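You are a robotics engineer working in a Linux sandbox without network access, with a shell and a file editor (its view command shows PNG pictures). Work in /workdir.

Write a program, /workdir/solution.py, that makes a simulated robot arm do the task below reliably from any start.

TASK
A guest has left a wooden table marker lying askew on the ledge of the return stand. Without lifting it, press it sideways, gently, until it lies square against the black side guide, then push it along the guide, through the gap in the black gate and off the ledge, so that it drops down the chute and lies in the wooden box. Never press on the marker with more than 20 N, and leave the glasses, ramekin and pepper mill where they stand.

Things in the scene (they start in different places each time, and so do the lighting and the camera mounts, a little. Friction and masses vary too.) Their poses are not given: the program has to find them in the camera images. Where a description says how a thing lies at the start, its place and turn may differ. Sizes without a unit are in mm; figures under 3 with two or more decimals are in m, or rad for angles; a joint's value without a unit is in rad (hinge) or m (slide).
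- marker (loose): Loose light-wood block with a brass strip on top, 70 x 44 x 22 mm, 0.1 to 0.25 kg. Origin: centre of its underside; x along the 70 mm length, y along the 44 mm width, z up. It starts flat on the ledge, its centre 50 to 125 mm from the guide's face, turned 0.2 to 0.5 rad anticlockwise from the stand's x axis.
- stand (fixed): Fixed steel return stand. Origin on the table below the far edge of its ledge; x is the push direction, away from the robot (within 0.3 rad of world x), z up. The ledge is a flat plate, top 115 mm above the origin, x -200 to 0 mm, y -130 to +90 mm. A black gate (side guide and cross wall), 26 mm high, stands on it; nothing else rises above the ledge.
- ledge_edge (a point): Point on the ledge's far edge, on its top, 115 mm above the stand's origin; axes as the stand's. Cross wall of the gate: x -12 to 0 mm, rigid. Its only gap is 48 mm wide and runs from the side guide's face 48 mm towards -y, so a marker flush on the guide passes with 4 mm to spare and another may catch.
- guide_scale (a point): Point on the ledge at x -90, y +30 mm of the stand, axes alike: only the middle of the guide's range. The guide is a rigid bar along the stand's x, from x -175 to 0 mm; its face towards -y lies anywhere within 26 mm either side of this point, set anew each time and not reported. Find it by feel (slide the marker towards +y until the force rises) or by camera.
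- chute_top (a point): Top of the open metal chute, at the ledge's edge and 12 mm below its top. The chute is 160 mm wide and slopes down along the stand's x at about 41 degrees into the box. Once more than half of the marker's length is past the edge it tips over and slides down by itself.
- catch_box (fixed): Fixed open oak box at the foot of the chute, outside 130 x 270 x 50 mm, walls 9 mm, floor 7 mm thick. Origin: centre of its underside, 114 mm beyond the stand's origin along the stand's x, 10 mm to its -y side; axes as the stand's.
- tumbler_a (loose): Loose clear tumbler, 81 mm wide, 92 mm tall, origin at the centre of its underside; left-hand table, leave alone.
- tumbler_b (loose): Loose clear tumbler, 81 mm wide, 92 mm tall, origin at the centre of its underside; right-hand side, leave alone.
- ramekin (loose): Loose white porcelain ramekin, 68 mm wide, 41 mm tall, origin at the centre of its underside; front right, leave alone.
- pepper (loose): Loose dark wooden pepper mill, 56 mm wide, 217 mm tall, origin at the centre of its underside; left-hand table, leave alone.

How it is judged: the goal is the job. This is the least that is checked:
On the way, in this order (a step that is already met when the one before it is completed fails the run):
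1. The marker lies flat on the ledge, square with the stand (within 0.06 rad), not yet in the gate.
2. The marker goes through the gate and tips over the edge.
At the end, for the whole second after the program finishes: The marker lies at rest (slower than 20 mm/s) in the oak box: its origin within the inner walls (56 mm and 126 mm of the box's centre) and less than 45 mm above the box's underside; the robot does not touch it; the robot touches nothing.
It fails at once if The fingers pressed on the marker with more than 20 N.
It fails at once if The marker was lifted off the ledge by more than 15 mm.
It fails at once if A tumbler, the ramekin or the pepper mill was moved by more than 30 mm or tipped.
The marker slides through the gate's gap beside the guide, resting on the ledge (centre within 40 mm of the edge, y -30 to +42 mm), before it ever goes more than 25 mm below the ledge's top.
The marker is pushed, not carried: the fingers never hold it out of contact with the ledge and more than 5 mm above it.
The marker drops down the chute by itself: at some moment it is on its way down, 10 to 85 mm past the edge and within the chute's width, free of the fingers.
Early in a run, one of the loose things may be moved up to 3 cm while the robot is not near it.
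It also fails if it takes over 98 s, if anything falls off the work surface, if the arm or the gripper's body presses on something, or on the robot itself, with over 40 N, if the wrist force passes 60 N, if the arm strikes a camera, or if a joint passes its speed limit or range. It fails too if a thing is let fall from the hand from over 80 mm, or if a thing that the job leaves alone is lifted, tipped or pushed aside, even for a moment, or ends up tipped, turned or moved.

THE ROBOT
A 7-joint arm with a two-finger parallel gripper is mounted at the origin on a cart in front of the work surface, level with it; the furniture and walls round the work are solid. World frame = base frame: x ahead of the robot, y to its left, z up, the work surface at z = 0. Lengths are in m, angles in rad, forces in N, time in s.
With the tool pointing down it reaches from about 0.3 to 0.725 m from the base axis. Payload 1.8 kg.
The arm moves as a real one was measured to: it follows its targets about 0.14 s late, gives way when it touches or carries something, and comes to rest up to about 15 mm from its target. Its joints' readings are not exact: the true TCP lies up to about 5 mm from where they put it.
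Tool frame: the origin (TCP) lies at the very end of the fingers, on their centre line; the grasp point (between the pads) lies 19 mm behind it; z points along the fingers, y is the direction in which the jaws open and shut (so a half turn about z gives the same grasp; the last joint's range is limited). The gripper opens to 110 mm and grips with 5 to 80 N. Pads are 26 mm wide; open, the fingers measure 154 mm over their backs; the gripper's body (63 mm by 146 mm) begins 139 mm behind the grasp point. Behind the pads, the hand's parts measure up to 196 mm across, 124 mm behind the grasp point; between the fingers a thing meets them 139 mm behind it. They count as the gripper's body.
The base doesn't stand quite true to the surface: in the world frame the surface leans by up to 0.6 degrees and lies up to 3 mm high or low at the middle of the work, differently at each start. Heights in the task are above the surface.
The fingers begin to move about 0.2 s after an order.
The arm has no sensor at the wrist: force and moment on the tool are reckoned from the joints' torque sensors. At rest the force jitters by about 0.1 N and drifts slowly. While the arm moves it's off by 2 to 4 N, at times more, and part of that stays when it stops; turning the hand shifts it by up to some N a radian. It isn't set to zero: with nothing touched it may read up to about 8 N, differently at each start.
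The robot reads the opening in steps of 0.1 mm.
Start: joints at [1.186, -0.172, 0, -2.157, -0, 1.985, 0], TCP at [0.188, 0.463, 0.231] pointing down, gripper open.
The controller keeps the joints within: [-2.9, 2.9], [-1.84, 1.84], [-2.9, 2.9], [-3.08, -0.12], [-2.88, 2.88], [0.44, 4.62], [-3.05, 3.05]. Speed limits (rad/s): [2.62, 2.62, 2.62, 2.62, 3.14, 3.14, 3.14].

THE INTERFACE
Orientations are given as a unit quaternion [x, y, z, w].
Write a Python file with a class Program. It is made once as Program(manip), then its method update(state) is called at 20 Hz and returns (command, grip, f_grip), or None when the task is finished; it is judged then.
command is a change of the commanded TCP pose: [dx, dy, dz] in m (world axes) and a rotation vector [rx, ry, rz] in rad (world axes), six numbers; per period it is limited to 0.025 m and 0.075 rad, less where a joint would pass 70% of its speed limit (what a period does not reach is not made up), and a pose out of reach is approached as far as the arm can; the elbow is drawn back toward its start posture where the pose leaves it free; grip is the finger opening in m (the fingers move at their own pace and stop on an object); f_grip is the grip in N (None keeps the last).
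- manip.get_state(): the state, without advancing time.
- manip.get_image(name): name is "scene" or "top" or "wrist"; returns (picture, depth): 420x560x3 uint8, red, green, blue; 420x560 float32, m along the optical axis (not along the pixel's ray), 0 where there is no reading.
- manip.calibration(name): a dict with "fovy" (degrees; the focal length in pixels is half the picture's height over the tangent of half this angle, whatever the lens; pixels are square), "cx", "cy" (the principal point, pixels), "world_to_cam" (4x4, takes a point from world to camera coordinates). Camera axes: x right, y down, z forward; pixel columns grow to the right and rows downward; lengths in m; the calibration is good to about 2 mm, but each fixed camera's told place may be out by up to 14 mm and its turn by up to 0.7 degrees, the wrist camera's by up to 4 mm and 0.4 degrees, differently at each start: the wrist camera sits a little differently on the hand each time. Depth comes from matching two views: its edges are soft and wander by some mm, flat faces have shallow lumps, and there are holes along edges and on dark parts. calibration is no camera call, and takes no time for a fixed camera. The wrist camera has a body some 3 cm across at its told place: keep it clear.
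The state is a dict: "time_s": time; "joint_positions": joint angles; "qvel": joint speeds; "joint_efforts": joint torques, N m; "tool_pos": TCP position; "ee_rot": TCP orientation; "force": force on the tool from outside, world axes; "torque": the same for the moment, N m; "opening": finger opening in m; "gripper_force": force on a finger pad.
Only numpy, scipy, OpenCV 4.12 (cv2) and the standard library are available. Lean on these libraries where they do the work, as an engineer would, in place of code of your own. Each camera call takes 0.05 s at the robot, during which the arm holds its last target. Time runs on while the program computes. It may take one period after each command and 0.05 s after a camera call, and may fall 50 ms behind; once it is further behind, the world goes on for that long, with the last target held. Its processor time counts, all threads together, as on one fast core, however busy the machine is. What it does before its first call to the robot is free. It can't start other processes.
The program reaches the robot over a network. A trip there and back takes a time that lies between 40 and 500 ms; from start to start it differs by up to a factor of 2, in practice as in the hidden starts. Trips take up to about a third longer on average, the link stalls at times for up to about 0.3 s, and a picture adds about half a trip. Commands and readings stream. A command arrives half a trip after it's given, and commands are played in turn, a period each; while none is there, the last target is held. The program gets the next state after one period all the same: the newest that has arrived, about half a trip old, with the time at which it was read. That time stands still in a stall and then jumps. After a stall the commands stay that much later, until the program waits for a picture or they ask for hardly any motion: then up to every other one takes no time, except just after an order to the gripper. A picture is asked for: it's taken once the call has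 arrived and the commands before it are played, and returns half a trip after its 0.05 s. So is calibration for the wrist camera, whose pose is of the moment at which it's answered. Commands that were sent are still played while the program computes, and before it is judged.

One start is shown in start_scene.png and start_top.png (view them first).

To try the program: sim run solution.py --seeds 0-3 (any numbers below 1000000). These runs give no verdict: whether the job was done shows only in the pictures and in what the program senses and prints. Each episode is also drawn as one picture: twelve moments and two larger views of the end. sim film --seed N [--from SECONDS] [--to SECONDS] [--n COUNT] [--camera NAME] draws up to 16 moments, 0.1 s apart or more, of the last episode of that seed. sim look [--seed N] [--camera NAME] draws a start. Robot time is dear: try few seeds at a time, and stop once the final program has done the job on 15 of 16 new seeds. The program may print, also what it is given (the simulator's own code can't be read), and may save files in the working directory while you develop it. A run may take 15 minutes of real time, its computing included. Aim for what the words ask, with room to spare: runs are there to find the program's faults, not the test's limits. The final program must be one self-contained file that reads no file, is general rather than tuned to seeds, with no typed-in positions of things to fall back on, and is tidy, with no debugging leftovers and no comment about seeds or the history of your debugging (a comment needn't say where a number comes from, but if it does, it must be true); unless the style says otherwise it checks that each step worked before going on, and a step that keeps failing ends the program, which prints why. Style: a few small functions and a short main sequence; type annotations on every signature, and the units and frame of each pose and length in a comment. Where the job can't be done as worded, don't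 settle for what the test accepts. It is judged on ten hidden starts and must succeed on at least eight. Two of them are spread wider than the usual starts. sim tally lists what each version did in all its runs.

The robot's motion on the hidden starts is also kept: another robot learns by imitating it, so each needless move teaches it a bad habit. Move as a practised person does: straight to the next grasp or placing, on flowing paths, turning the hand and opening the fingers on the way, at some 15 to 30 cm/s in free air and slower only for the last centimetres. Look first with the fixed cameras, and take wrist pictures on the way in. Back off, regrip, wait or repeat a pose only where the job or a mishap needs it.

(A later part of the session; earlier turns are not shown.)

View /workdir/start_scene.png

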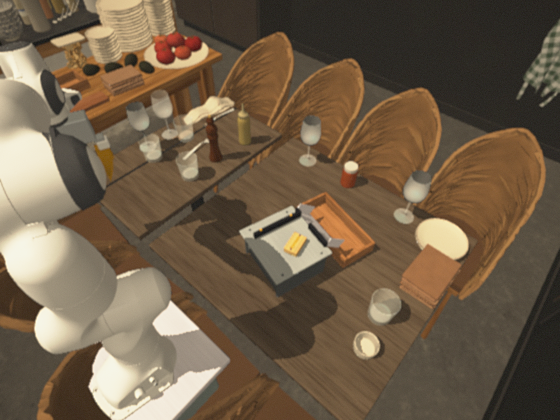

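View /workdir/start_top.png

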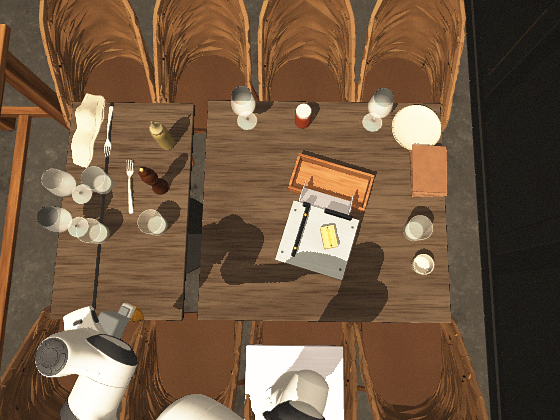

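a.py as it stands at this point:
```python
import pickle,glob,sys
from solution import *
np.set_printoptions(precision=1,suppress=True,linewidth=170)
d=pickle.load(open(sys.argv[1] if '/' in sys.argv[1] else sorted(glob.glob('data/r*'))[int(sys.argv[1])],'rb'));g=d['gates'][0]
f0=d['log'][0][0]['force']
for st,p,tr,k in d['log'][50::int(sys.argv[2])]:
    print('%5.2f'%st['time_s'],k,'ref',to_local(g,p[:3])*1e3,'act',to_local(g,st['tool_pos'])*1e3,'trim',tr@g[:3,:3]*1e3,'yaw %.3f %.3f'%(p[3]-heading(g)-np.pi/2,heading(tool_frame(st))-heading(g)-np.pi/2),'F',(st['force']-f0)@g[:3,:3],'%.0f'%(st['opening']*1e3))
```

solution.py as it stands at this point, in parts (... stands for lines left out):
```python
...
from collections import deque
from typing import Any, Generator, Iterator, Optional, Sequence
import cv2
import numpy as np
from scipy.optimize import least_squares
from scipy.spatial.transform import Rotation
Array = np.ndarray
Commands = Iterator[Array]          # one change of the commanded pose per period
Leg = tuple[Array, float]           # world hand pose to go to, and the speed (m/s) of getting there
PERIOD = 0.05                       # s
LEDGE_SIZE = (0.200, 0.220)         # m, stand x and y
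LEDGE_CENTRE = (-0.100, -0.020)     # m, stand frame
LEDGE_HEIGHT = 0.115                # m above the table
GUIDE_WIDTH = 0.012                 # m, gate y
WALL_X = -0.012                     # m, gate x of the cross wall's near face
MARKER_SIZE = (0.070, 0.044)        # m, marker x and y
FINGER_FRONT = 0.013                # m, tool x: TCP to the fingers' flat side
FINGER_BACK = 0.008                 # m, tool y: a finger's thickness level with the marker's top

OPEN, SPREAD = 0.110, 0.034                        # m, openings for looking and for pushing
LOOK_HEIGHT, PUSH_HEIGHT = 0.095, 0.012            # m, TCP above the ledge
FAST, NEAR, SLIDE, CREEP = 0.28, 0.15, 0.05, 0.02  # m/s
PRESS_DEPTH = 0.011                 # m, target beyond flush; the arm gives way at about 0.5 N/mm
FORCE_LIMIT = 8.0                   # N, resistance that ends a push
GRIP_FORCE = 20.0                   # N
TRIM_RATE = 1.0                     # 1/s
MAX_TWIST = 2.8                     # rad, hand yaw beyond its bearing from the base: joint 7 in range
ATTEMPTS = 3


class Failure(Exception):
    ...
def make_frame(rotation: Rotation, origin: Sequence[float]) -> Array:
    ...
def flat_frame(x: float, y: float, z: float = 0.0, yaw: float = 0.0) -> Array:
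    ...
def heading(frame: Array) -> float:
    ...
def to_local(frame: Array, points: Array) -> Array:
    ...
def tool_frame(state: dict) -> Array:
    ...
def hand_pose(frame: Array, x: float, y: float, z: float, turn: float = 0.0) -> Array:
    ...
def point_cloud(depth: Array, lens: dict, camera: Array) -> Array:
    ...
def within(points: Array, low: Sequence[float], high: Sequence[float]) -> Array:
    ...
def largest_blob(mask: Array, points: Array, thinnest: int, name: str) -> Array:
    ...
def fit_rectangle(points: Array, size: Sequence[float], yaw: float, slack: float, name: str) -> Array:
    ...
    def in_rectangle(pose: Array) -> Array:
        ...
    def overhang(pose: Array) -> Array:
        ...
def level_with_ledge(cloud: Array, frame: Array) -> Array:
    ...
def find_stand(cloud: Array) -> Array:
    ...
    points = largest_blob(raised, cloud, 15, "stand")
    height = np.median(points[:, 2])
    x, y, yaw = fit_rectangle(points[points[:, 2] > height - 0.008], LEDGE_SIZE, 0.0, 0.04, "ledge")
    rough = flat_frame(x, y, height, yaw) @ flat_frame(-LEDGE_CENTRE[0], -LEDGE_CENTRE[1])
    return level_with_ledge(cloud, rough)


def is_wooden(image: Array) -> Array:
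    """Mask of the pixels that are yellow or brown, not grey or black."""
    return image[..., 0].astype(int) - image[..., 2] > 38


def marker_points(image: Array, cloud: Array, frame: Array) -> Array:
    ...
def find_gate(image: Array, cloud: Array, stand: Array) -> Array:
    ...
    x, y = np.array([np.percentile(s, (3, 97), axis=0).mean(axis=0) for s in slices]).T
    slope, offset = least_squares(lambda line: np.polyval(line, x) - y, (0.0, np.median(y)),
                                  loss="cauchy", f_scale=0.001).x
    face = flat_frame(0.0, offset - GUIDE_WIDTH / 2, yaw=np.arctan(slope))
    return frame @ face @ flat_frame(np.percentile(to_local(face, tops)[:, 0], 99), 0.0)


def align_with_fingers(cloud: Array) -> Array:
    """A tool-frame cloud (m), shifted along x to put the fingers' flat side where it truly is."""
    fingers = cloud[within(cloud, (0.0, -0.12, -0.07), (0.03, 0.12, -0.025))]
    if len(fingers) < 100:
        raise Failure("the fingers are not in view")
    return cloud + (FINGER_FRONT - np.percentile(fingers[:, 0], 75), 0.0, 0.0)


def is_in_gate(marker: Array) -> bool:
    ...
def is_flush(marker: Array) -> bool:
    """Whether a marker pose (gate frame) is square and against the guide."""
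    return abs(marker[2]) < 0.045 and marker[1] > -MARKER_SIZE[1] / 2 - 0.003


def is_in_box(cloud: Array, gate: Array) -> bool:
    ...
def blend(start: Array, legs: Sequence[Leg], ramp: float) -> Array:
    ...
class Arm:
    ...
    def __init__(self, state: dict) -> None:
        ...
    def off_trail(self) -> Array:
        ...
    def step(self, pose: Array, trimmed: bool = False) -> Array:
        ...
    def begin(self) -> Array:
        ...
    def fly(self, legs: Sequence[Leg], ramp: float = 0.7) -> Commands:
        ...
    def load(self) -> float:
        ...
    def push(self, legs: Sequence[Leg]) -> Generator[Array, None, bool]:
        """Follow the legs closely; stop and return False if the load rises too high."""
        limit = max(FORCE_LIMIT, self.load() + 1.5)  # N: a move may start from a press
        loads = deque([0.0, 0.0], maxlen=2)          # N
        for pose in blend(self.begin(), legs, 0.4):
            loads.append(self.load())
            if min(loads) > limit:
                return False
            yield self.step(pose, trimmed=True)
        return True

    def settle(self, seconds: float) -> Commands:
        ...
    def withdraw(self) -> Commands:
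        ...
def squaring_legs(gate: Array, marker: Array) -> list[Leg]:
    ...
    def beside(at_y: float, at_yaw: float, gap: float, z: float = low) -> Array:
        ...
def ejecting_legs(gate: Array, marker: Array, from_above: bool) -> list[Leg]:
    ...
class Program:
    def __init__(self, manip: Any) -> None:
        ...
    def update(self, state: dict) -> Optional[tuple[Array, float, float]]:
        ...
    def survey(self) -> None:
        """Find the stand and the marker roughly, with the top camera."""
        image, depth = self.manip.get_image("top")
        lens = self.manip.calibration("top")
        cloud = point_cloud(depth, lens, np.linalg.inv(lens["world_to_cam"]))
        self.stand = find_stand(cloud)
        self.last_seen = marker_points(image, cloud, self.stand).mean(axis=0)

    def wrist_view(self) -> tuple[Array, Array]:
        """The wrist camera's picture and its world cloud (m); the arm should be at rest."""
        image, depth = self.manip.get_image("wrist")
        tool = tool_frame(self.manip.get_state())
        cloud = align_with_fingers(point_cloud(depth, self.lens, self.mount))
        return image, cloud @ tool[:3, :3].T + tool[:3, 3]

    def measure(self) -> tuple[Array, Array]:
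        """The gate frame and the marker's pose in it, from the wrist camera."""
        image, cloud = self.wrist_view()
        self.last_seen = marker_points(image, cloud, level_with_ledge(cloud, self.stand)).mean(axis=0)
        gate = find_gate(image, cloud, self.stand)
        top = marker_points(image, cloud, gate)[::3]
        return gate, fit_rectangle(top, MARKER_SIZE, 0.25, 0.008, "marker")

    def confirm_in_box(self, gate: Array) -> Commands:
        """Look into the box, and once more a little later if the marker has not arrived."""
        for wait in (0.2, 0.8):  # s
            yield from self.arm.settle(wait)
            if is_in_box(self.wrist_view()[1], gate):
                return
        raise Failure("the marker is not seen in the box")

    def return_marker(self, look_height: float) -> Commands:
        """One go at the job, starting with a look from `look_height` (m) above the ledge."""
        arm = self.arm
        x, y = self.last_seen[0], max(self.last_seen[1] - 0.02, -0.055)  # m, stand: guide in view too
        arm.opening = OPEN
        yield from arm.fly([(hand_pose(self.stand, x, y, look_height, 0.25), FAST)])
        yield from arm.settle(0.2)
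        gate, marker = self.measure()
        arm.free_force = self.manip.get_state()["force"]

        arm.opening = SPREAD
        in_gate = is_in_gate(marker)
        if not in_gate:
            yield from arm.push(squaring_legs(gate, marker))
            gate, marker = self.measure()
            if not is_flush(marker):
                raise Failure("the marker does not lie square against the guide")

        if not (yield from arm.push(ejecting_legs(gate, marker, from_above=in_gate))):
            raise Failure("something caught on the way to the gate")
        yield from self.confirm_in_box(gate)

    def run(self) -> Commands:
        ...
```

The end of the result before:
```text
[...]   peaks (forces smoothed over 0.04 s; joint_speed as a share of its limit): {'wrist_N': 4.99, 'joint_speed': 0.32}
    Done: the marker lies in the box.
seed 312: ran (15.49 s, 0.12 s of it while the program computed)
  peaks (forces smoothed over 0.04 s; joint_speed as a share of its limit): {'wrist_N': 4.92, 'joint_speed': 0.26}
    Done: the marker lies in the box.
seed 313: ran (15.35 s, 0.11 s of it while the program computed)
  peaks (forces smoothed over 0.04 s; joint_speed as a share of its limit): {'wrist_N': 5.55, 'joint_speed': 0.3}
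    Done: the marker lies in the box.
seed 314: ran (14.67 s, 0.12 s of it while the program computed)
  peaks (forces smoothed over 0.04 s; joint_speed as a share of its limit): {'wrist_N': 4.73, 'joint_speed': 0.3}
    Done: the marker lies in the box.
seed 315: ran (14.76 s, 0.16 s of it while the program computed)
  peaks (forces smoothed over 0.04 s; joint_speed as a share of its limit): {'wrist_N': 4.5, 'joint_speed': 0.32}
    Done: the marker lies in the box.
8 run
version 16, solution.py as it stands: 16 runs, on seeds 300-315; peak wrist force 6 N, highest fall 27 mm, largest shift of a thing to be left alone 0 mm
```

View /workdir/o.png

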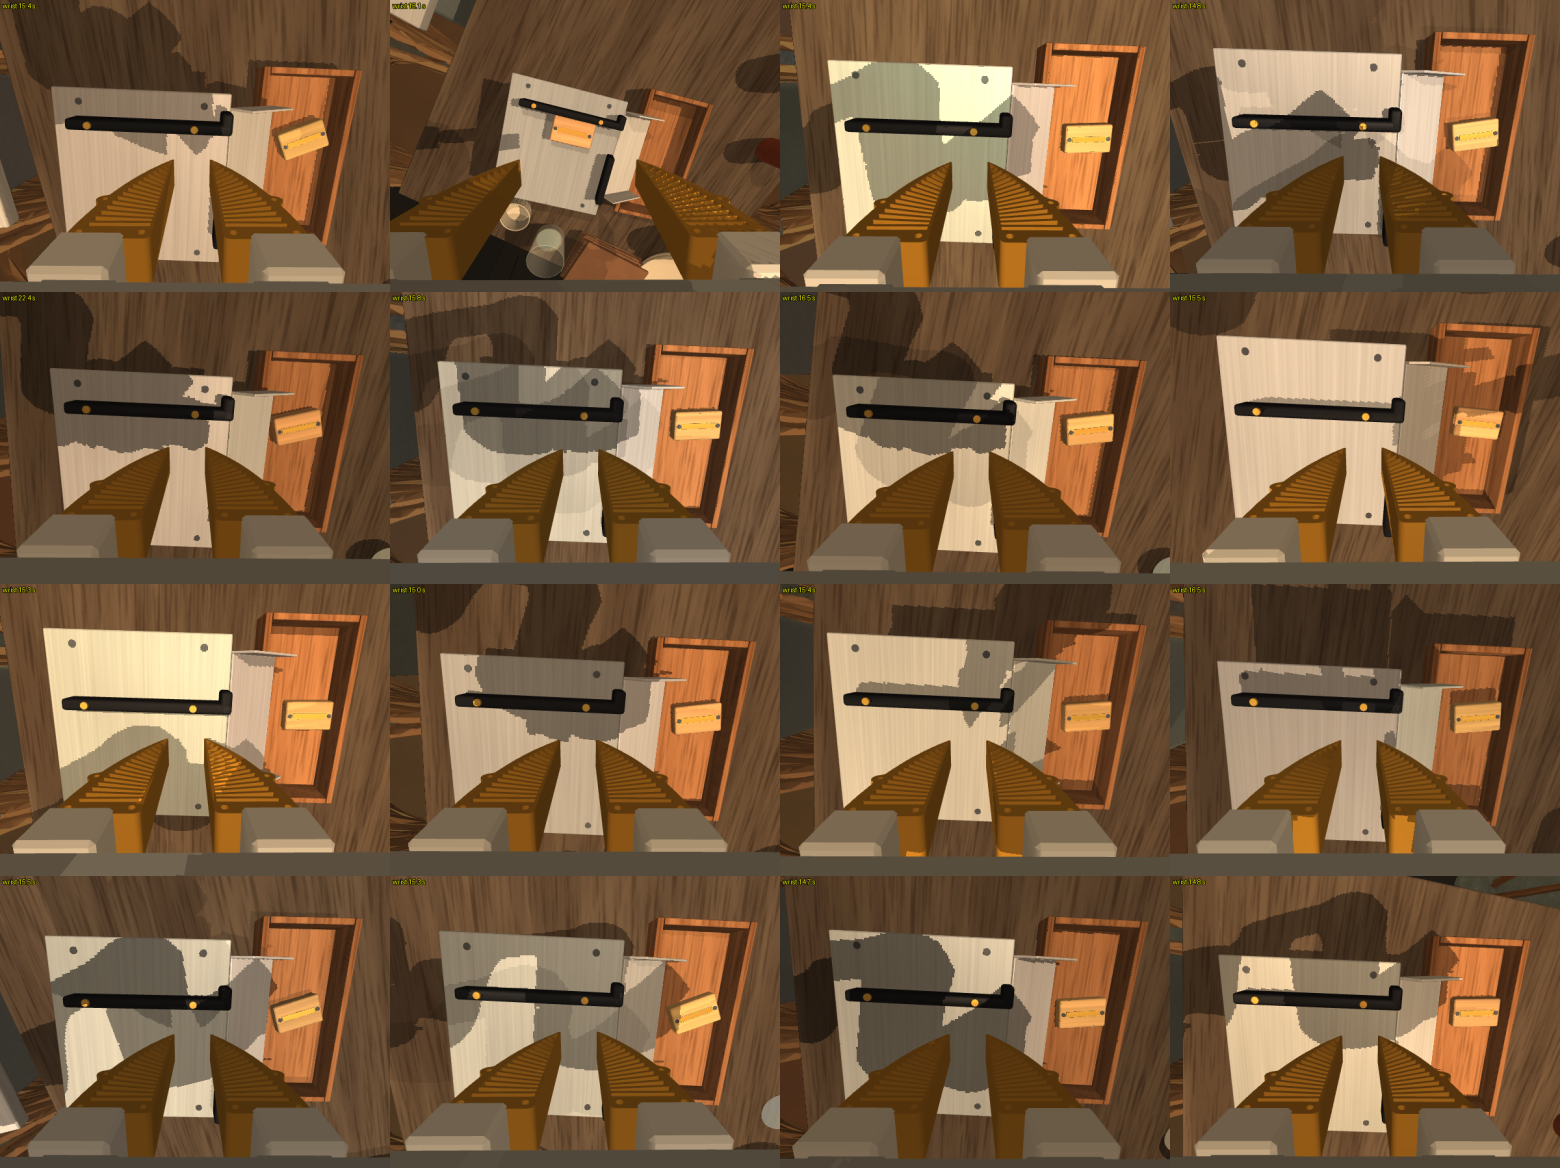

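```bash
cd /workdir; cat solution.py tail.py > dev.py; sim run dev.py --seeds 301 | grep -v drawn; python - <<'E'
import pickle,glob
from solution import *
d=pickle.load(open(sorted(glob.glob('data/r*'))[-1],'rb'));P=d['pics']
ims=[p[1][0][...,::-1] for p in P[1:4]]
ms=[np.dstack([is_wooden(p[1][0])*255]*3).astype('u1') for p in P[1:4]]
cv2.imwrite('o.png',np.vstack([np.hstack(ims),np.hstack(ms)]))
E
sim run dev.py --seeds 304 | grep -v drawn;  python a.py -1 2 | sed -n '40,85p'
```

View /workdir/o.png

```text
seed 301: ran (15.04 s, 0.24 s of it while the program computed)
  peaks (forces smoothed over 0.04 s; joint_speed as a share of its limit): {'wrist_N': 3.63, 'joint_speed': 0.38}
  printed:
    gate [ 0.5858 -0.1303  0.1132] 0.254 marker [-0.0787 -0.0956  0.2552]
    Attempt 1: what should be the marker measures [68. 56.] mm.
    Attempt 2: the guide is not in view.
    Attempt 3: the guide is not in view.
    Stopped: 3 attempts failed.
    /workdir/data/r1799223095713603688.pkl
    2 zmin 7.1 end [-71.8 -56.3  14.1] F [-1.3 -2.  -2.2] [0.8 0.8 1.1] zmax 15.6
    3 zmin 14.9 end [-69.8 -34.1 112.2] F [-1.3 -3.6 -3.7] [ 0.7  0.5 -0.5] Fnorm 3.8 xmin -71 ypass -57.8 push y -58.2 -34.1 z 15.0 112.2 xmax -70
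      y along [-57.9 -57.9 -57.9 -57.9 -57.9 -57.9 -58.1 -34.1]
    q7 -2.64
1 run
seed 304: ran (22.56 s, 0.33 s of it while the program computed)
  peaks (forces smoothed over 0.04 s; joint_speed as a share of its limit): {'wrist_N': 5.62, 'joint_speed': 0.3}
  printed:
    gate [ 0.5699 -0.0099  0.1154] 0.071 marker [-0.0978 -0.1112  0.3145]
    gate [ 0.5695 -0.0095  0.1147] 0.072 marker [-0.0963 -0.0223 -0.0015]
    Attempt 1: something caught on the way to the gate.
    gate [ 0.57   -0.0082  0.1148] 0.073 marker [-0.0959 -0.0221  0.0075]
    gate [ 0.5695 -0.0093  0.1148] 0.072 marker [-0.0963 -0.0225  0.0019]
    Done: the marker lies in the box.
    /workdir/data/r1799223145610841594.pkl
    2 zmin 8.5 end [-92.3 -57.6  14.2] F [-1.2 -5.2 -0.2] [1.8 1.9 2.9] zmax 15.9
    3 zmin 15.2 end [-91.2 -45.2  98.5] F [-1.1 -7.2 -1.7] [0.6 0.7 0.8] Fnorm 1.7 xmin -92 ypass -57.7 push y -57.8 -45.2 z 15.3 98.5 xmax -91
      y along [-57.8 -57.8 -57.8 -57.8 -57.8 -56.8 -45.2 -45.2]
    q7 -2.27
1 run
 7.89 2 ref [-97.8 -57.4  14. ] act [-92.1 -87.6  11.7] trim [0. 0. 6.] yaw 0.000 0.017 F [ 0.8 -2.5 -0.1] 34
 8.00 2 ref [-97.8 -55.3  14. ] act [-91.9 -81.9  12.3] trim [0. 0. 6.] yaw 0.000 0.016 F [ 0.4 -2.9 -0.1] 34
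 8.07 2 ref [-97.8 -53.3  14. ] act [-91.8 -78.2  12.7] trim [0. 0. 6.] yaw 0.000 0.016 F [-0. -3. -0.] 34
 8.20 2 ref [-97.8 -51.3  14. ] act [-91.7 -72.1  13.2] trim [0. 0. 6.] yaw 0.000 0.016 F [ 0.1 -2.8  0.5] 34
 8.26 2 ref [-97.8 -49.3  14. ] act [-91.7 -69.2  13.4] trim [0. 0. 6.] yaw 0.000 0.016 F [-0.1 -2.7 -0. ] 34
 8.40 2 ref [-97.8 -47.5  14. ] act [-91.7 -62.7  13.9] trim [0. 0. 6.] yaw 0.000 0.017 F [ 0.1 -3.  -0. ] 34
 8.49 2 ref [-97.8 -46.4  14. ] act [-91.7 -59.3  14.1] trim [0. 0. 6.] yaw 0.000 0.017 F [-0.2 -3.3  0. ] 34
 8.60 2 ref [-97.8 -46.   14. ] act [-92.1 -57.2  14.1] trim [0. 0. 6.] yaw 0.000 0.016 F [-0.  -6.5 -0.3] 34
 8.70 3 ref [-97.8 -46.1  20. ] act [-92.3 -57.5  14.3] trim [0. 0. 0.] yaw 0.000 0.015 F [ 0.2 -4.5 -0.3] 34
 9.56 3 ref [-95.1 -51.8  17.4] act [-92.4 -56.9  14.4] trim [0. 0. 0.] yaw 0.000 0.010 F [-0.2 -8.4 -0.6] 34
 9.68 3 ref [-92.4 -56.8  26.2] act [-92.4 -56.9  14.4] trim [0. 0. 0.] yaw 0.000 0.010 F [-0.  -8.5 -0.5] 34
 9.76 3 ref [-92.3 -56.7  41.2] act [-92.4 -56.9  14.4] trim [0. 0. 0.] yaw 0.000 0.010 F [-0.1 -8.4 -0.6] 34
 9.85 3 ref [-92.3 -56.6  56.2] act [-92.4 -56.9  14.4] trim [0. 0. 0.] yaw 0.000 0.010 F [-0.1 -8.5 -0.5] 34
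 9.97 3 ref [-92.3 -56.6  64.4] act [-92.3 -57.1  14.4] trim [0. 0. 0.] yaw 0.000 0.010 F [-0.1 -7.  -0.4] 34
10.07 3 ref [-92.4 -56.5  64.7] act [-92.4 -57.6  14.4] trim [0. 0. 0.] yaw 0.001 0.009 F [ 0.3 -3.  -0. ] 34
10.15 3 ref [-92.5 -55.9  66.8] act [-91.9 -57.4  15.3] trim [0. 0. 0.] yaw 0.010 0.009 F [-0.  -3.5 -1.8] 34
10.27 3 ref [-92.8 -54.5  72.6] act [-91.3 -57.2  22.8] trim [0. 0. 0.] yaw 0.035 0.010 F [ 0.5 -1.3 -2. ] 34
10.35 3 ref [-93.4 -51.8  83.1] act [-90.5 -56.6  33.2] trim [0. 0. 0.] yaw 0.079 0.011 F [ 0.8 -2.1 -1.5] 34
10.47 3 ref [-94.2 -48.3  96.5] act [-88.8 -55.9  48.5] trim [0. 0. 0.] yaw 0.136 0.012 F [ 0.8 -1.6 -0. ] 34
10.57 3 ref [-95.  -45.1 109.3] act [-88.5 -55.7  56.5] trim [0. 0. 0.] yaw 0.190 0.012 F [ 1.1 -2.  -0. ] 34
10.68 3 ref [-95.5 -42.8 118.3] act [-88.8 -55.4  59.7] trim [0. 0. 0.] yaw 0.228 0.013 F [ 1.1 -2.3 -0.2] 39
10.75 3 ref [-95.8 -41.7 122.7] act [-89.4 -54.9  60.4] trim [0. 0. 0.] yaw 0.247 0.014 F [ 1.  -2.4 -0.8] 63
10.88 3 ref [-95.8 -41.3 124.1] act [-90.5 -52.6  63.4] trim [0. 0. 0.] yaw 0.253 0.035 F [ 0.4 -2.5 -1.9] 104
10.96 3 ref [-95.9 -41.3 124.2] act [-91.  -50.6  69.3] trim [0. 0. 0.] yaw 0.253 0.067 F [ 1.1 -2.2 -2. ] 109
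11.06 3 ref [-95.9 -41.3 124.2] act [-91.3 -48.   81. ] trim [0. 0. 0.] yaw 0.253 0.115 F [ 1.  -1.2 -1.9] 110
11.18 3 ref [-95.9 -41.3 124.2] act [-91.6 -45.1  97.6] trim [0. 0. 0.] yaw 0.253 0.171 F [ 1.2 -0.5 -0.8] 110
11.97 4 ref [-95.8 -41.7 123.2] act [-92.8 -40.3 118.9] trim [-0. -0. -0.] yaw 0.250 0.243 F [ 0.8 -1.2 -0.8] 110
12.06 4 ref [-95.8 -43.9 117.8] act [-92.8 -40.3 118.9] trim [-0. -0. -0.] yaw 0.234 0.243 F [ 0.8 -1.3 -0.8] 110
12.15 4 ref [-95.7 -48.4 106.7] act [-92.8 -40.3 118.9] trim [-0. -0. -0.] yaw 0.200 0.243 F [ 0.8 -1.3 -0.7] 110
12.26 4 ref [-95.6 -54.   93. ] act [-92.8 -40.3 118.9] trim [-0. -0. -0.] yaw 0.159 0.243 F [ 0.7 -1.3 -0.9] 110
12.35 4 ref [-95.4 -59.6  79.1] act [-92.8 -40.3 118.9] trim [-0. -0. -0.] yaw 0.117 0.243 F [ 0.8 -1.4 -0.8] 110
12.46 4 ref [-95.3 -65.2  65.2] act [-92.8 -40.3 118.9] trim [-0. -0. -0.] yaw 0.075 0.243 F [ 0.8 -1.2 -0.7] 109
12.54 4 ref [-95.2 -70.   52.1] act [-93.1 -40.8 118.7] trim [-0. -0. -0.] yaw 0.038 0.241 F [ 1.2 -0.7 -0.1] 87
12.65 4 ref [-95.1 -72.4  41.1] act [-94.8 -43.8 115.2] trim [-0. -0. -0.] yaw 0.017 0.229 F [ 0.8 -0.6  1.6] 46
12.78 4 ref [-95.1 -72.3  32.3] act [-95.6 -49.8 104.2] trim [-0. -0. -0.] yaw 0.011 0.195 F [ 1.  -0.8  2.5] 35
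12.87 4 ref [-95.1 -71.3  24.4] act [-95.8 -55.   92.1] trim [-0. -0. -0.] yaw 0.010 0.162 F [ 1.2 -1.2  1.4] 34
12.96 4 ref [-95.1 -69.6  17.7] act [-96.  -60.3  78.4] trim [-0. -0. -0.] yaw 0.010 0.126 F [ 1.1 -0.1  1.3] 34
13.07 4 ref [-95.2 -66.5  14. ] act [-96.1 -66.5  60.7] trim [-0. -0. -0.] yaw 0.010 0.083 F [ 0.3 -0.9  1. ] 34
13.16 4 ref [-95.2 -62.1  13. ] act [-96.3 -70.   49.4] trim [0. 0. 0.] yaw 0.010 0.059 F [ 0.1 -1.2  0.9] 34
13.27 4 ref [-95.3 -58.6  13. ] act [-96.4 -72.4  37.2] trim [0. 0. 0.] yaw 0.008 0.042 F [ 0.2 -1.7  1.2] 34
13.37 4 ref [-95.5 -57.3  13. ] act [-96.4 -72.6  28.6] trim [0. 0. 0.] yaw 0.005 0.036 F [ 1.  -1.3  1.2] 34
13.45 4 ref [-95.5 -56.3  13. ] act [-96.4 -72.1  22.7] trim [0. 0. 0.] yaw 0.003 0.033 F [ 0.7 -1.8  1.2] 34
13.57 4 ref [-95.5 -54.5  13. ] act [-96.7 -69.7  16.2] trim [0.  0.  0.1] yaw 0.003 0.032 F [ 0.4 -1.8  0.8] 34
13.68 4 ref [-95.5 -52.5  13. ] act [-97.  -66.4  13.6] trim [0.  0.  0.1] yaw 0.003 0.031 F [-0.2 -2.   0.7] 34
13.78 4 ref [-95.6 -50.5  13. ] act [-96.8 -62.9  12.8] trim [0.  0.  0.1] yaw 0.003 0.030 F [-0.4 -2.2  0.8] 34
13.88 4 ref [-95.6 -48.5  13. ] act [-96.3 -60.3  12.7] trim [0.  0.  0.2] yaw 0.003 0.028 F [-0.7 -2.5  0.3] 34
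```

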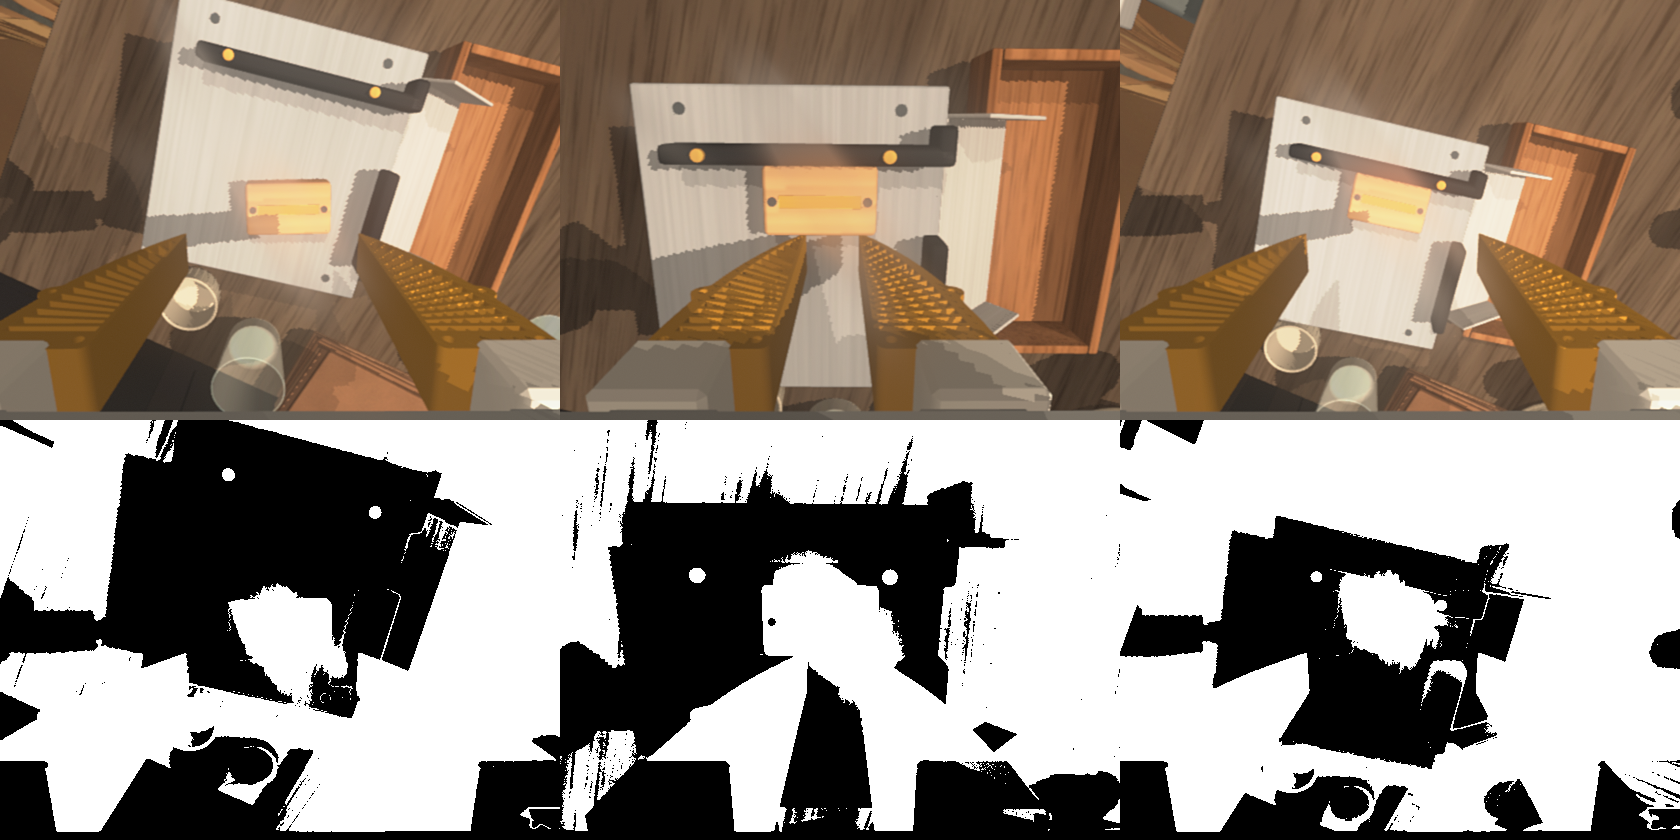

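```bash
cd /workdir; cp solution.py old.py; python - <<'E'
s=open('solution.py').read()
def rep(a,b):
    global s
    assert s.count(a)==1,a
    s=s.replace(a,b)
a=s.index('def is_wooden');b=s.index('def align_with')
s=s[:a]+'''def spot_marker(cloud: Array, stand: Array) -> Array:
    """Marker's place (m, stand frame) in the top camera's world cloud: the gate's bars are thinner."""
    local = to_local(stand, cloud)
    raised = within(local, (-0.2, -0.13, 0.012), (0.0, 0.06, 0.04))
    return largest_blob(raised, local, 8, "marker").mean(axis=0)


def find_gate(cloud: Array, stand: Array) -> Array:
    """Gate frame from the wrist camera's world cloud and a rough stand frame.

    The line is fitted to the guide's outer edge, as the marker may lie against the inner one.
    """
    frame = level_with_ledge(cloud, stand)
    local = to_local(frame, cloud)
    tops = local[within(local, (-0.22, -0.03, 0.020), (0.05, 0.13, 0.032))]
    slices = [tops[np.abs(tops[:, 0] - x) < 0.004, :2] for x in np.arange(-0.18, -0.045, 0.008)]
    bars = [s[s[:, 1] > np.percentile(s[:, 1], 98) - GUIDE_WIDTH] for s in slices if len(s) > 20]
    if len(bars) < 8:
        raise Failure("the guide is not in view")
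    x, y = np.array([(bar[:, 0].mean(), np.percentile(bar[:, 1], 98)) for bar in bars]).T
    slope, offset = least_squares(lambda line: np.polyval(line, x) - y, (0.0, np.median(y)),
                                  loss="cauchy", f_scale=0.001).x
    face = flat_frame(0.0, offset - GUIDE_WIDTH, yaw=np.arctan(slope))
    along, across, _ = to_local(face, tops).T
    return frame @ face @ flat_frame(np.percentile(along[across > 0.002], 99.5), 0.0)


def marker_top(cloud: Array, gate: Array) -> Array:
    """Points (m, gate frame) of the marker's top, from the wrist camera's world cloud."""
    local = to_local(gate, cloud)
    raised = within(local, (-0.21, -0.19, 0.014), (0.04, 0.0, 0.030))
    cross_wall = within(local, (WALL_X - 0.003, -1.0, -1.0), (1.0, -0.046, 1.0))
    return largest_blob(raised & ~cross_wall, local, 7, "marker")[::3]


'''+s[b:]
rep('''        image, depth = self.manip.get_image("top")''','''        _, depth = self.manip.get_image("top")''')
rep('marker_points(image, cloud, self.stand).mean(axis=0)','spot_marker(cloud, self.stand)')
a=s.index('    def wrist_view');b=s.index('    def confirm_in')
s=s[:a]+'''    def wrist_cloud(self) -> Array:
        """The wrist camera's world cloud (m); the arm should be at rest."""
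        _, depth = self.manip.get_image("wrist")
        self.arm.state = self.manip.get_state()
        tool = tool_frame(self.arm.state)
        return align_with_fingers(point_cloud(depth, self.lens, self.mount)) @ tool[:3, :3].T + tool[:3, 3]

    def measure(self) -> tuple[Array, Array]:
        """The gate frame and the marker's pose in it, from the wrist camera."""
        cloud = self.wrist_cloud()
        gate = find_gate(cloud, self.stand)
        top = marker_top(cloud, gate)
        self.last_seen = to_local(self.stand, gate[:3, :3] @ top.mean(axis=0) + gate[:3, 3])
        return gate, fit_rectangle(top, MARKER_SIZE, 0.25, 0.008, "marker")

'''+s[b:]
rep('''        return align_with_fingers(point_cloud(depth, self.lens, self.mount)) @ tool[:3, :3].T + tool[:3, 3]''','''        cloud = align_with_fingers(point_cloud(depth, self.lens, self.mount))
        return cloud @ tool[:3, :3].T + tool[:3, 3]''')
rep('self.wrist_view()[1]','self.wrist_cloud()')
rep('self.manip.get_state()["force"]','arm.state["force"]')
rep('''        limit = max(FORCE_LIMIT, self.load() + 1.5)  # N: a move may start from a press
        loads = deque([0.0, 0.0], maxlen=2)          # N
''','''        limit = np.inf                       # N: a move may start from a press, so it tightens
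        loads = deque([0.0, 0.0], maxlen=2)  # N
''')
rep('''            loads.append(self.load())
''','''            loads.append(self.load())
            limit = min(limit, max(FORCE_LIMIT, loads[-1] + 3.0))
''')
rep('FORCE_LIMIT = 8.0','FORCE_LIMIT = 8.5')
rep('marker[1] > -MARKER_SIZE[1] / 2 - 0.003','marker[1] > -MARKER_SIZE[1] / 2 - 0.0025')
open('solution.py','w').write(s)
E
cat > t4.py <<'E'
import pickle,glob,old
from solution import *
np.set_printoptions(precision=1,suppress=True,linewidth=200)
for f in sorted(glob.glob('data/r*')):
    d=pickle.load(open(f,'rb'));P=d['pics']
    n,(im,dp),st,c=P[0];cl=point_cloud(dp,c,np.linalg.inv(c['world_to_cam']));s=find_stand(cl)
    print(f[-10:],'top diff',(spot_marker(cl,s)-old.marker_points(im,cl,s).mean(0))[:2]*1e3,end='')
    for n,(im,dp),st,_ in P[1:]:
        T=tool_frame(st);cl=align_with_fingers(point_cloud(dp,d['lens'],d['mount']))@T[:3,:3].T+T[:3,3]
        try:
            g=find_gate(cl,s)
            if is_in_box(cl,g): print(' |box',end='');continue
            p=marker_top(cl,g);m=fit_rectangle(p,MARKER_SIZE,.25,.008,'m')
            e=np.ptp(np.percentile(to_local(flat_frame(m[0],m[1],yaw=m[2]),p)[:,:2],(1,99),axis=0),axis=0)
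            print(' |',m*1e3,e*1e3,end='')
            go=old.find_gate(im,cl,s);print(' d',np.r_[to_local(go,g[:3,3])[:2],heading(g)-heading(go)]*1e3,end='')
        except (Failure,old.Failure) as e: print(' |',type(e).__module__,e,end='')
    print()
E
python t4.py
```

```text
232593.pkl top diff [-1.9 -2.4] | [-94.9 -94.8 382.7] [67.1 43.9] d [-0.2 -1.  -2.7] | [-100.7  -22.4   -7.2] [68.6 43.9] d [ 0.1 -0.5 -0. ] |box
464933.pkl top diff [-2.  -2.3] | [-98.7 -76.8 334.5] [67.5 43.2] d [ 0.2 -0.6  1.1] | [-107.3  -22.3   -1.5] [67.9 44.1] d [ 0.  -0.5  0.2] |box
437971.pkl top diff [-1.9 -2.4] | [-94.9 -95.1 392. ] [67.3 43.8] d [-0.2 -1.  -2.9] | [-98.8 -22.1 -10.1] [67.4 43.5] d [-0.2 -0.5 -0.1] |box
739316.pkl top diff [-2. -2.] | [-95.6 -81.5 476.4] [68.2 43.5] d [-0.6 -0.3  3.3] | [-103.3  -22.1   -5.3] [67.4 43.9] d [-0.2 -0.6 -1.1] |box
279528.pkl top diff [-1.1 -2.9] | [ -82.4 -117.   241.3] [68.  42.9] d [-0.8 -0.   3.4] | [-83.7 -21.9  -4.7] [67.7 43.3] d [ 0.2 -0.8 -2.7] |box
229400.pkl top diff [-1.4 -0.6] | [-96.  -74.5 310.7] [67.4 44.1] d [ 0.5 -0.2  3.6] | [-96.1 -29.   12.2] [67.7 45.3] d [-0.3 -0.5  0.8] | [-97.  -28.    4.8] [68.1 43.4] d [ 0.1 -0.8 -1. ] | [-96.7 -22.7  12.4] [67.8 45. ] d [-0.2  0.1  5.6] |box
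550142.pkl top diff [-2.1 -2.6] | [-96.  -71.3 451.3] [67.3 43.1] d [ 0.4 -0.3  2.4] | [-98.3 -34.    7.4] [67.4 45.1] d [-0.1 -0.9 -2.1] |box
026436.pkl top diff [-1.4 -3. ] | [-107.8  -83.5  438. ] [67.1 43.3] d [-0.1 -0.6 -1.2] | [-109.5  -36.1   12.6] [67.3 44.2] d [-0.4 -0.9 -2.3] |box
185762.pkl top diff [-2. -2.] | [-96.  -81.5 471. ] [67.8 43.4] d [-0.3 -0.2  4.4] | [-96.6 -56.6  73.6] [68.  43.8] d [-0.4 -0.3 -1.5] | [-46.9 -56.9  -3.3] [64.9 42.8] d [-0.2 -0.9 -0.4] | [-48.5 -22.5  -8. ] [67.8 44.5] d [ 0.6 -0.3  1.7] |box
421950.pkl top diff [-1.9 -2.4] | [-95.1 -95.  399. ] [67.4 43.7] d [-0.2 -1.  -3. ] | [-95.6 -55.1  10.7] [67.5 44.7] d [-0.2 -0.3  2.6] | [-46.8 -55.   -6.1] [64.8 43.1] d [ 0.1 -1.  -1.1] | [-47.  -22.4  -2.2] [67.6 44.4] d [ 0.5 -0.3  2.1] |box
527132.pkl top diff [-2.8 -1.1] | [-94.4 -73.9 398.5] [67.3 43.6] d [ 0.4 -0.7  0.7] | [-100.1  -22.3  -11.4] [67.3 44. ] d [-0.  -0.4  1.6] | [  0.2 -21.8  12.7] [65.3 40.4] d [-0.6 -0.5 -2.4] | [ -1.4 -22.1  82.8] [67.5 40.1] d [-0.8 -1.7 -8.8] | [ -0.1 -22.3  20.6] [67.1 44.1] d [-2.8 -0.4  1.5] | [ -7.  -11.8 312.3] [64.5 36.9] d [-19.7  -0.4  -0.4] | solution what should be the m measures [65. 35.] mm | [ -5.1 -22.2  16.4] [67. 44.] d [-0.6 -0.3  1.7] | solution what should be the m measures [66. 35.] mm
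732918.pkl top diff [-2.8 -1.1] | [-94.4 -73.9 398.5] [67.3 43.6] d [ 0.4 -0.7  0.7] | [-100.5  -22.3   -2.7] [67.5 44.1] d [ 0.1 -0.6 -1.3] |box
067929.pkl top diff [-1.  -1.6] | [ -92.1 -100.8  491.6] [67.7 42.9] d [ 0.2 -0.3  1.2] | [-99.6 -22.1  -5.5] [67.5 44.2] d [ 0.  -0.8 -1.9] |box
062942.pkl top diff [-1.1 -2.9] | [ -82.  -117.   245.8] [67.6 43.3] d [-0.9  0.   3.2] | [-82.1 -22.   -2. ] [67.7 43.7] d [ 0.1 -0.6 -0.5] |box
307304.pkl top diff [-1.8 -1.8] | [-100.3 -106.8  363. ] [67.4 42.7] d [-0.3 -0.6 -1.2] | [-103.2  -22.4    5.3] [67.6 44.2] d [-0.3 -0.6 -0.2] | [-29.6 -21.5  -6.6] [67.1 41.5] d [ 0.2 -0.8 -4.2] | [-29.7 -21.6   1.6] [66.9 42.2] d [ 0.2 -0.7 -1.1] | [-30.6 -22.   31.9] [67.  43.7] d [-0.1 -0.1  4.9] |box
128397.pkl top diff [-3.3 -2. ] | [ -94.4 -117.8  364.2] [67.2 44. ] d [ 0.  -0.6 -2.2] | [-102.3  -58.2   16.3] [67.4 44.3] d [-0.4 -0.4  0.5] | [-47.  -61.4  -8.2] [64.2 43.2] d [ 0.  -0.9 -1.5] | [-49.  -22.2   1.2] [67.7 44.1] d [ 0.6 -0.5  0.1] |box
813958.pkl top diff [-2.6 -2.1] | [-100.8  -61.8  446.6] [67.1 43.9] d [ 0.4 -0.9 -2.8] | [-106.2  -22.    -6.2] [67.7 43.4] d [-0.1 -0.8 -0.7] | [-44.6 -24.  -94. ] [68.1 42.7] d [ 0.3 -0.5  1.7] | [-43.5 -22.3   1.7] [67.2 44.1] d [ 0.6 -0.5  1.9] |box
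182066.pkl top diff [-2.  -2.3] | [-99.3 -77.1 329.9] [67.2 43.1] d [ 1.2 -0.5  2. ] | [-98.2 -22.3   6.7] [67.5 44.2] d [ 0.1 -0.5  0.8] |box
455777.pkl top diff [-2.6 -2.1] | [-100.8  -61.8  446.6] [67.1 43.9] d [ 0.4 -0.9 -2.8] | [-103.5  -22.1   -9.3] [67.5 43.3] d [ 0.3 -0.2  3.9] |box
981045.pkl top diff [-1.1 -2.9] | [ -83.  -117.2  250.9] [67.6 43.7] d [-0.  -0.2  1.4] | [-88.  -22.    1.2] [67.4 43.5] d [-0.2 -0.7 -0.8] |box
039204.pkl top diff [-2.8 -1.1] | [-94.4 -73.9 398.5] [67.3 43.6] d [ 0.4 -0.7  0.7] | [-95.8 -22.3  -4.9] [67.3 44.3] d [-0.1 -0.6 -1. ] |box
549582.pkl top diff [-0.5 -2.4] | [-106.4 -103.2  336.5] [67.8 42.7] d [-0.9 -0.6 -1.7] | [-112.4  -22.2   14.4] [67.8 44.2] d [-0.3 -0.5  0.6] |box
572995.pkl top diff [-3.7 -3.1] | [-91.6 -66.8 434.9] [67.1 43.8] d [ 0.4 -0.4  3.4] | [-92.  -22.1  -5.4] [67.9 43.7] d [-0.4 -0.3  1.8] |box
603688.pkl top diff [-4.1 -1. ] | [-78.8 -95.1 261.5] [67.6 42.9] d [ 0.  -0.2  2.7] | [-78.2 -22.  -10.3] [67.5 43.7] d [-0.1 -1.5 -6. ] | [-77.7 -21.7   9.3] [67.3 42.4] | old the guide is not in view | [-79.3 -21.6   8.3] [67.9 42.1] | old the guide is not in view
841594.pkl top diff [-2.8 -1.4] | [ -97.8 -110.4  314.8] [67.5 43.7] d [ 0.3 -0.7  0.5] | [-96.3 -22.1   1.5] [67.5 43.5] d [ 0.2 -0.4  1.3] | [-95.8 -21.8   5.8] [67.7 42.8] d [-0.4 -0.8 -2.1] | [-96.3 -22.2   3.6] [67.3 44.1] d [ 0.  -0.5  0.6] |box
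```

```bash
cd /workdir; cat solution.py tail.py > dev.py; (cat dev.py; tail -6 m2.py) > m3.py; sim run solution.py --seeds 301 | grep -v -e drawn -e printed;  sim run solution.py --seeds 304 | grep -v -e drawn -e printed; sim run m3.py --seeds 101 | grep -v -e drawn -e printed
```

```text
seed 301: ran (15.87 s, 0.1 s of it while the program computed)
  peaks (forces smoothed over 0.04 s; joint_speed as a share of its limit): {'wrist_N': 3.41, 'joint_speed': 0.38}
    Done: the marker lies in the box.
1 run
seed 304: ran (17.07 s, 0.14 s of it while the program computed)
  peaks (forces smoothed over 0.04 s; joint_speed as a share of its limit): {'wrist_N': 5.23, 'joint_speed': 0.3}
    Done: the marker lies in the box.
1 run
seed 101: ran (25.0 s, 0.27 s of it while the program computed)
  peaks (forces smoothed over 0.04 s; joint_speed as a share of its limit): {'wrist_N': 15.7, 'joint_speed': 0.34}
    gate [ 0.5897 -0.1148  0.1167] 0.056 marker [-0.094  -0.1176  0.3666]
    gate [ 0.5893 -0.1145  0.1162] 0.058 marker [-0.0944 -0.055   0.0125]
    Attempt 1: something caught on the way to the gate.
    gate [ 0.5897 -0.114   0.1162] 0.058 marker [-0.0467 -0.05    0.0012]
    gate [ 0.5895 -0.1143  0.1161] 0.054 marker [-0.0461 -0.0222  0.0087]
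    Done: the marker lies in the box.
    /workdir/data/r1799223344004897839.pkl
    2 zmin 7.5 end [-87.8 -97.8  13.3] F [-0.8 -1.5 -1.6] [1.9 1.6 1.3] zmax 15.7
    3 zmin 8.7 end [-94.8 -69.2  96.6] F [-12.6  -1.2  -2.7] [3.3 3.7 8.2] Fnorm 14.7 xmin -169 ypass -102.1 push y -69.2 -52.2 z 13.7 96.6 xmax -88
      y along [-58.9 -57.4 -57.6 -57.1 -56.2 -69.2 -69.2 -69.2]
    q7 -2.55
1 run
```

```bash
cd /workdir; sim run solution.py --seeds 400-407 | grep -v -e drawn -e printed;  sim run solution.py --seeds 408-415 | grep -v -e drawn -e printed; python - <<'E'
import cv2,glob,numpy as np
ims=[]
for s in range(400,416):
    f=sorted(glob.glob(f'pics/film_*_{s}.png'))[-1];im=cv2.imread(f)[675:,:600]
    ims.append(cv2.resize(im,None,fx=.65,fy=.65,interpolation=cv2.INTER_AREA))
cv2.imwrite('o.png',np.vstack([np.hstack(ims[i:i+4]) for i in range(0,16,4)]))
E
sim tally | tail -3; grep -n -i -e seed -e image -e 'open(' solution.py; wc -l solution.py
```

View /workdir/o.png

```text
seed 400: ran (15.56 s, 0.16 s of it while the program computed)
  peaks (forces smoothed over 0.04 s; joint_speed as a share of its limit): {'wrist_N': 3.78, 'joint_speed': 0.28}
    Done: the marker lies in the box.
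seed 401: ran (16.3 s, 0.16 s of it while the program computed)
  peaks (forces smoothed over 0.04 s; joint_speed as a share of its limit): {'wrist_N': 4.51, 'joint_speed': 0.32}
    Done: the marker lies in the box.
seed 402: ran (15.38 s, 0.16 s of it while the program computed)
  peaks (forces smoothed over 0.04 s; joint_speed as a share of its limit): {'wrist_N': 3.91, 'joint_speed': 0.28}
    Done: the marker lies in the box.
seed 403: ran (15.57 s, 0.17 s of it while the program computed)
  peaks (forces smoothed over 0.04 s; joint_speed as a share of its limit): {'wrist_N': 3.78, 'joint_speed': 0.33}
    Done: the marker lies in the box.
seed 404: ran (15.03 s, 0.18 s of it while the program computed)
  peaks (forces smoothed over 0.04 s; joint_speed as a share of its limit): {'wrist_N': 5.95, 'joint_speed': 0.3}
    Done: the marker lies in the box.
seed 405: ran (16.13 s, 0.11 s of it while the program computed)
  peaks (forces smoothed over 0.04 s; joint_speed as a share of its limit): {'wrist_N': 3.61, 'joint_speed': 0.35}
    Done: the marker lies in the box.
seed 406: ran (15.85 s, 0.17 s of it while the program computed)
  peaks (forces smoothed over 0.04 s; joint_speed as a share of its limit): {'wrist_N': 4.3, 'joint_speed': 0.33}
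    Done: the marker lies in the box.
seed 407: ran (15.73 s, 0.15 s of it while the program computed)
  peaks (forces smoothed over 0.04 s; joint_speed as a share of its limit): {'wrist_N': 4.76, 'joint_speed': 0.31}
    Done: the marker lies in the box.
8 run
seed 408: ran (15.4 s, 0.16 s of it while the program computed)
  peaks (forces smoothed over 0.04 s; joint_speed as a share of its limit): {'wrist_N': 4.22, 'joint_speed': 0.25}
    Done: the marker lies in the box.
seed 409: ran (15.29 s)
  peaks (forces smoothed over 0.04 s; joint_speed as a share of its limit): {'wrist_N': 4.39, 'joint_speed': 0.32}
    Done: the marker lies in the box.
seed 410: ran (15.72 s, 0.1 s of it while the program computed)
  peaks (forces smoothed over 0.04 s; joint_speed as a share of its limit): {'wrist_N': 5.0, 'joint_speed': 0.29}
    Done: the marker lies in the box.
seed 411: ran (15.2 s, 0.15 s of it while the program computed)
  peaks (forces smoothed over 0.04 s; joint_speed as a share of its limit): {'wrist_N': 3.58, 'joint_speed': 0.32}
    Done: the marker lies in the box.
seed 412: ran (16.67 s, 0.16 s of it while the program computed)
  peaks (forces smoothed over 0.04 s; joint_speed as a share of its limit): {'wrist_N': 4.09, 'joint_speed': 0.27}
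    Done: the marker lies in the box.
seed 413: ran (15.53 s, 0.1 s of it while the program computed)
  peaks (forces smoothed over 0.04 s; joint_speed as a share of its limit): {'wrist_N': 4.37, 'joint_speed': 0.26}
    Done: the marker lies in the box.
seed 414: ran (16.59 s, 0.17 s of it while the program computed)
  peaks (forces smoothed over 0.04 s; joint_speed as a share of its limit): {'wrist_N': 5.02, 'joint_speed': 0.32}
    Done: the marker lies in the box.
seed 415: ran (15.47 s, 0.12 s of it while the program computed)
  peaks (forces smoothed over 0.04 s; joint_speed as a share of its limit): {'wrist_N': 5.71, 'joint_speed': 0.3}
    Done: the marker lies in the box.
8 run
version 17, dev.py: 2 runs, on seeds 301,304; peak wrist force 6 N, highest fall 25 mm, largest shift of a thing to be left alone 0 mm
version 18, solution.py as it stands: 18 runs, on seeds 301,304,400-415; peak wrist force 6 N, highest fall 25 mm, largest shift of a thing to be left alone 0 mm
version 19, m3.py: 1 runs, on seeds 101; peak wrist force 16 N, highest fall 20 mm, largest shift of a thing to be left alone 0 mm
364:        _, depth = self.manip.get_image("top")
372:        _, depth = self.manip.get_image("wrist")
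426 solution.py
```

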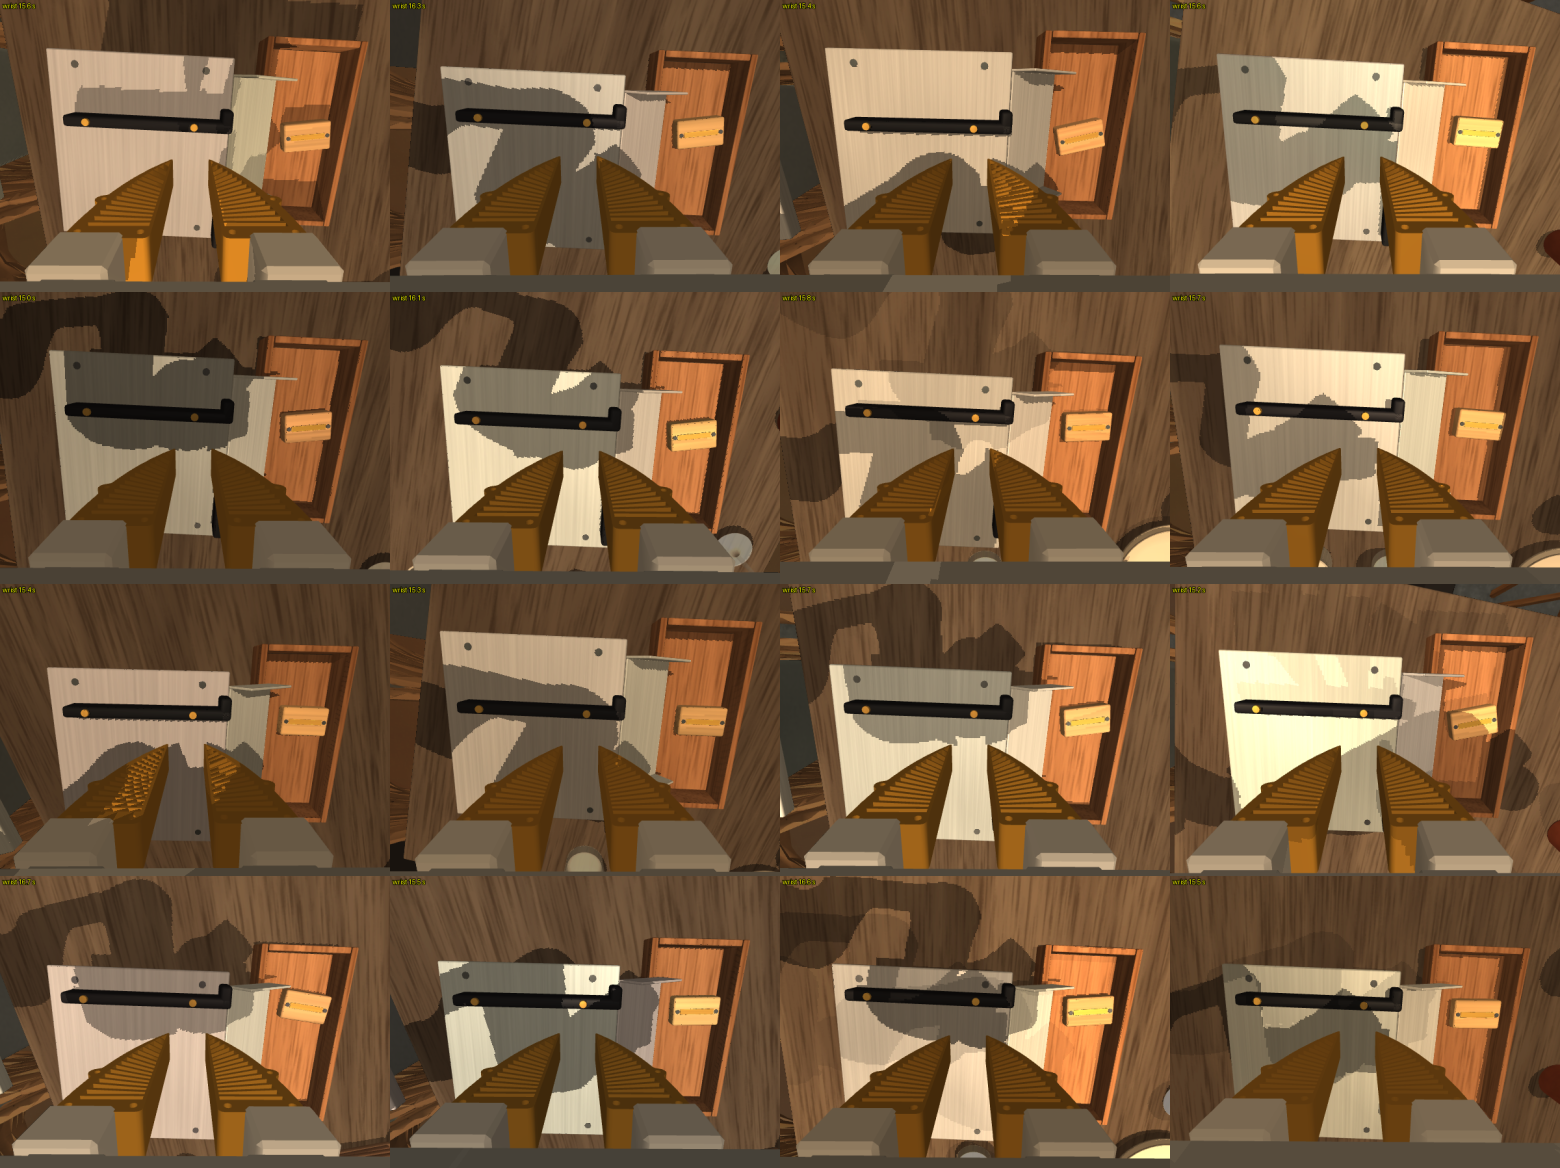

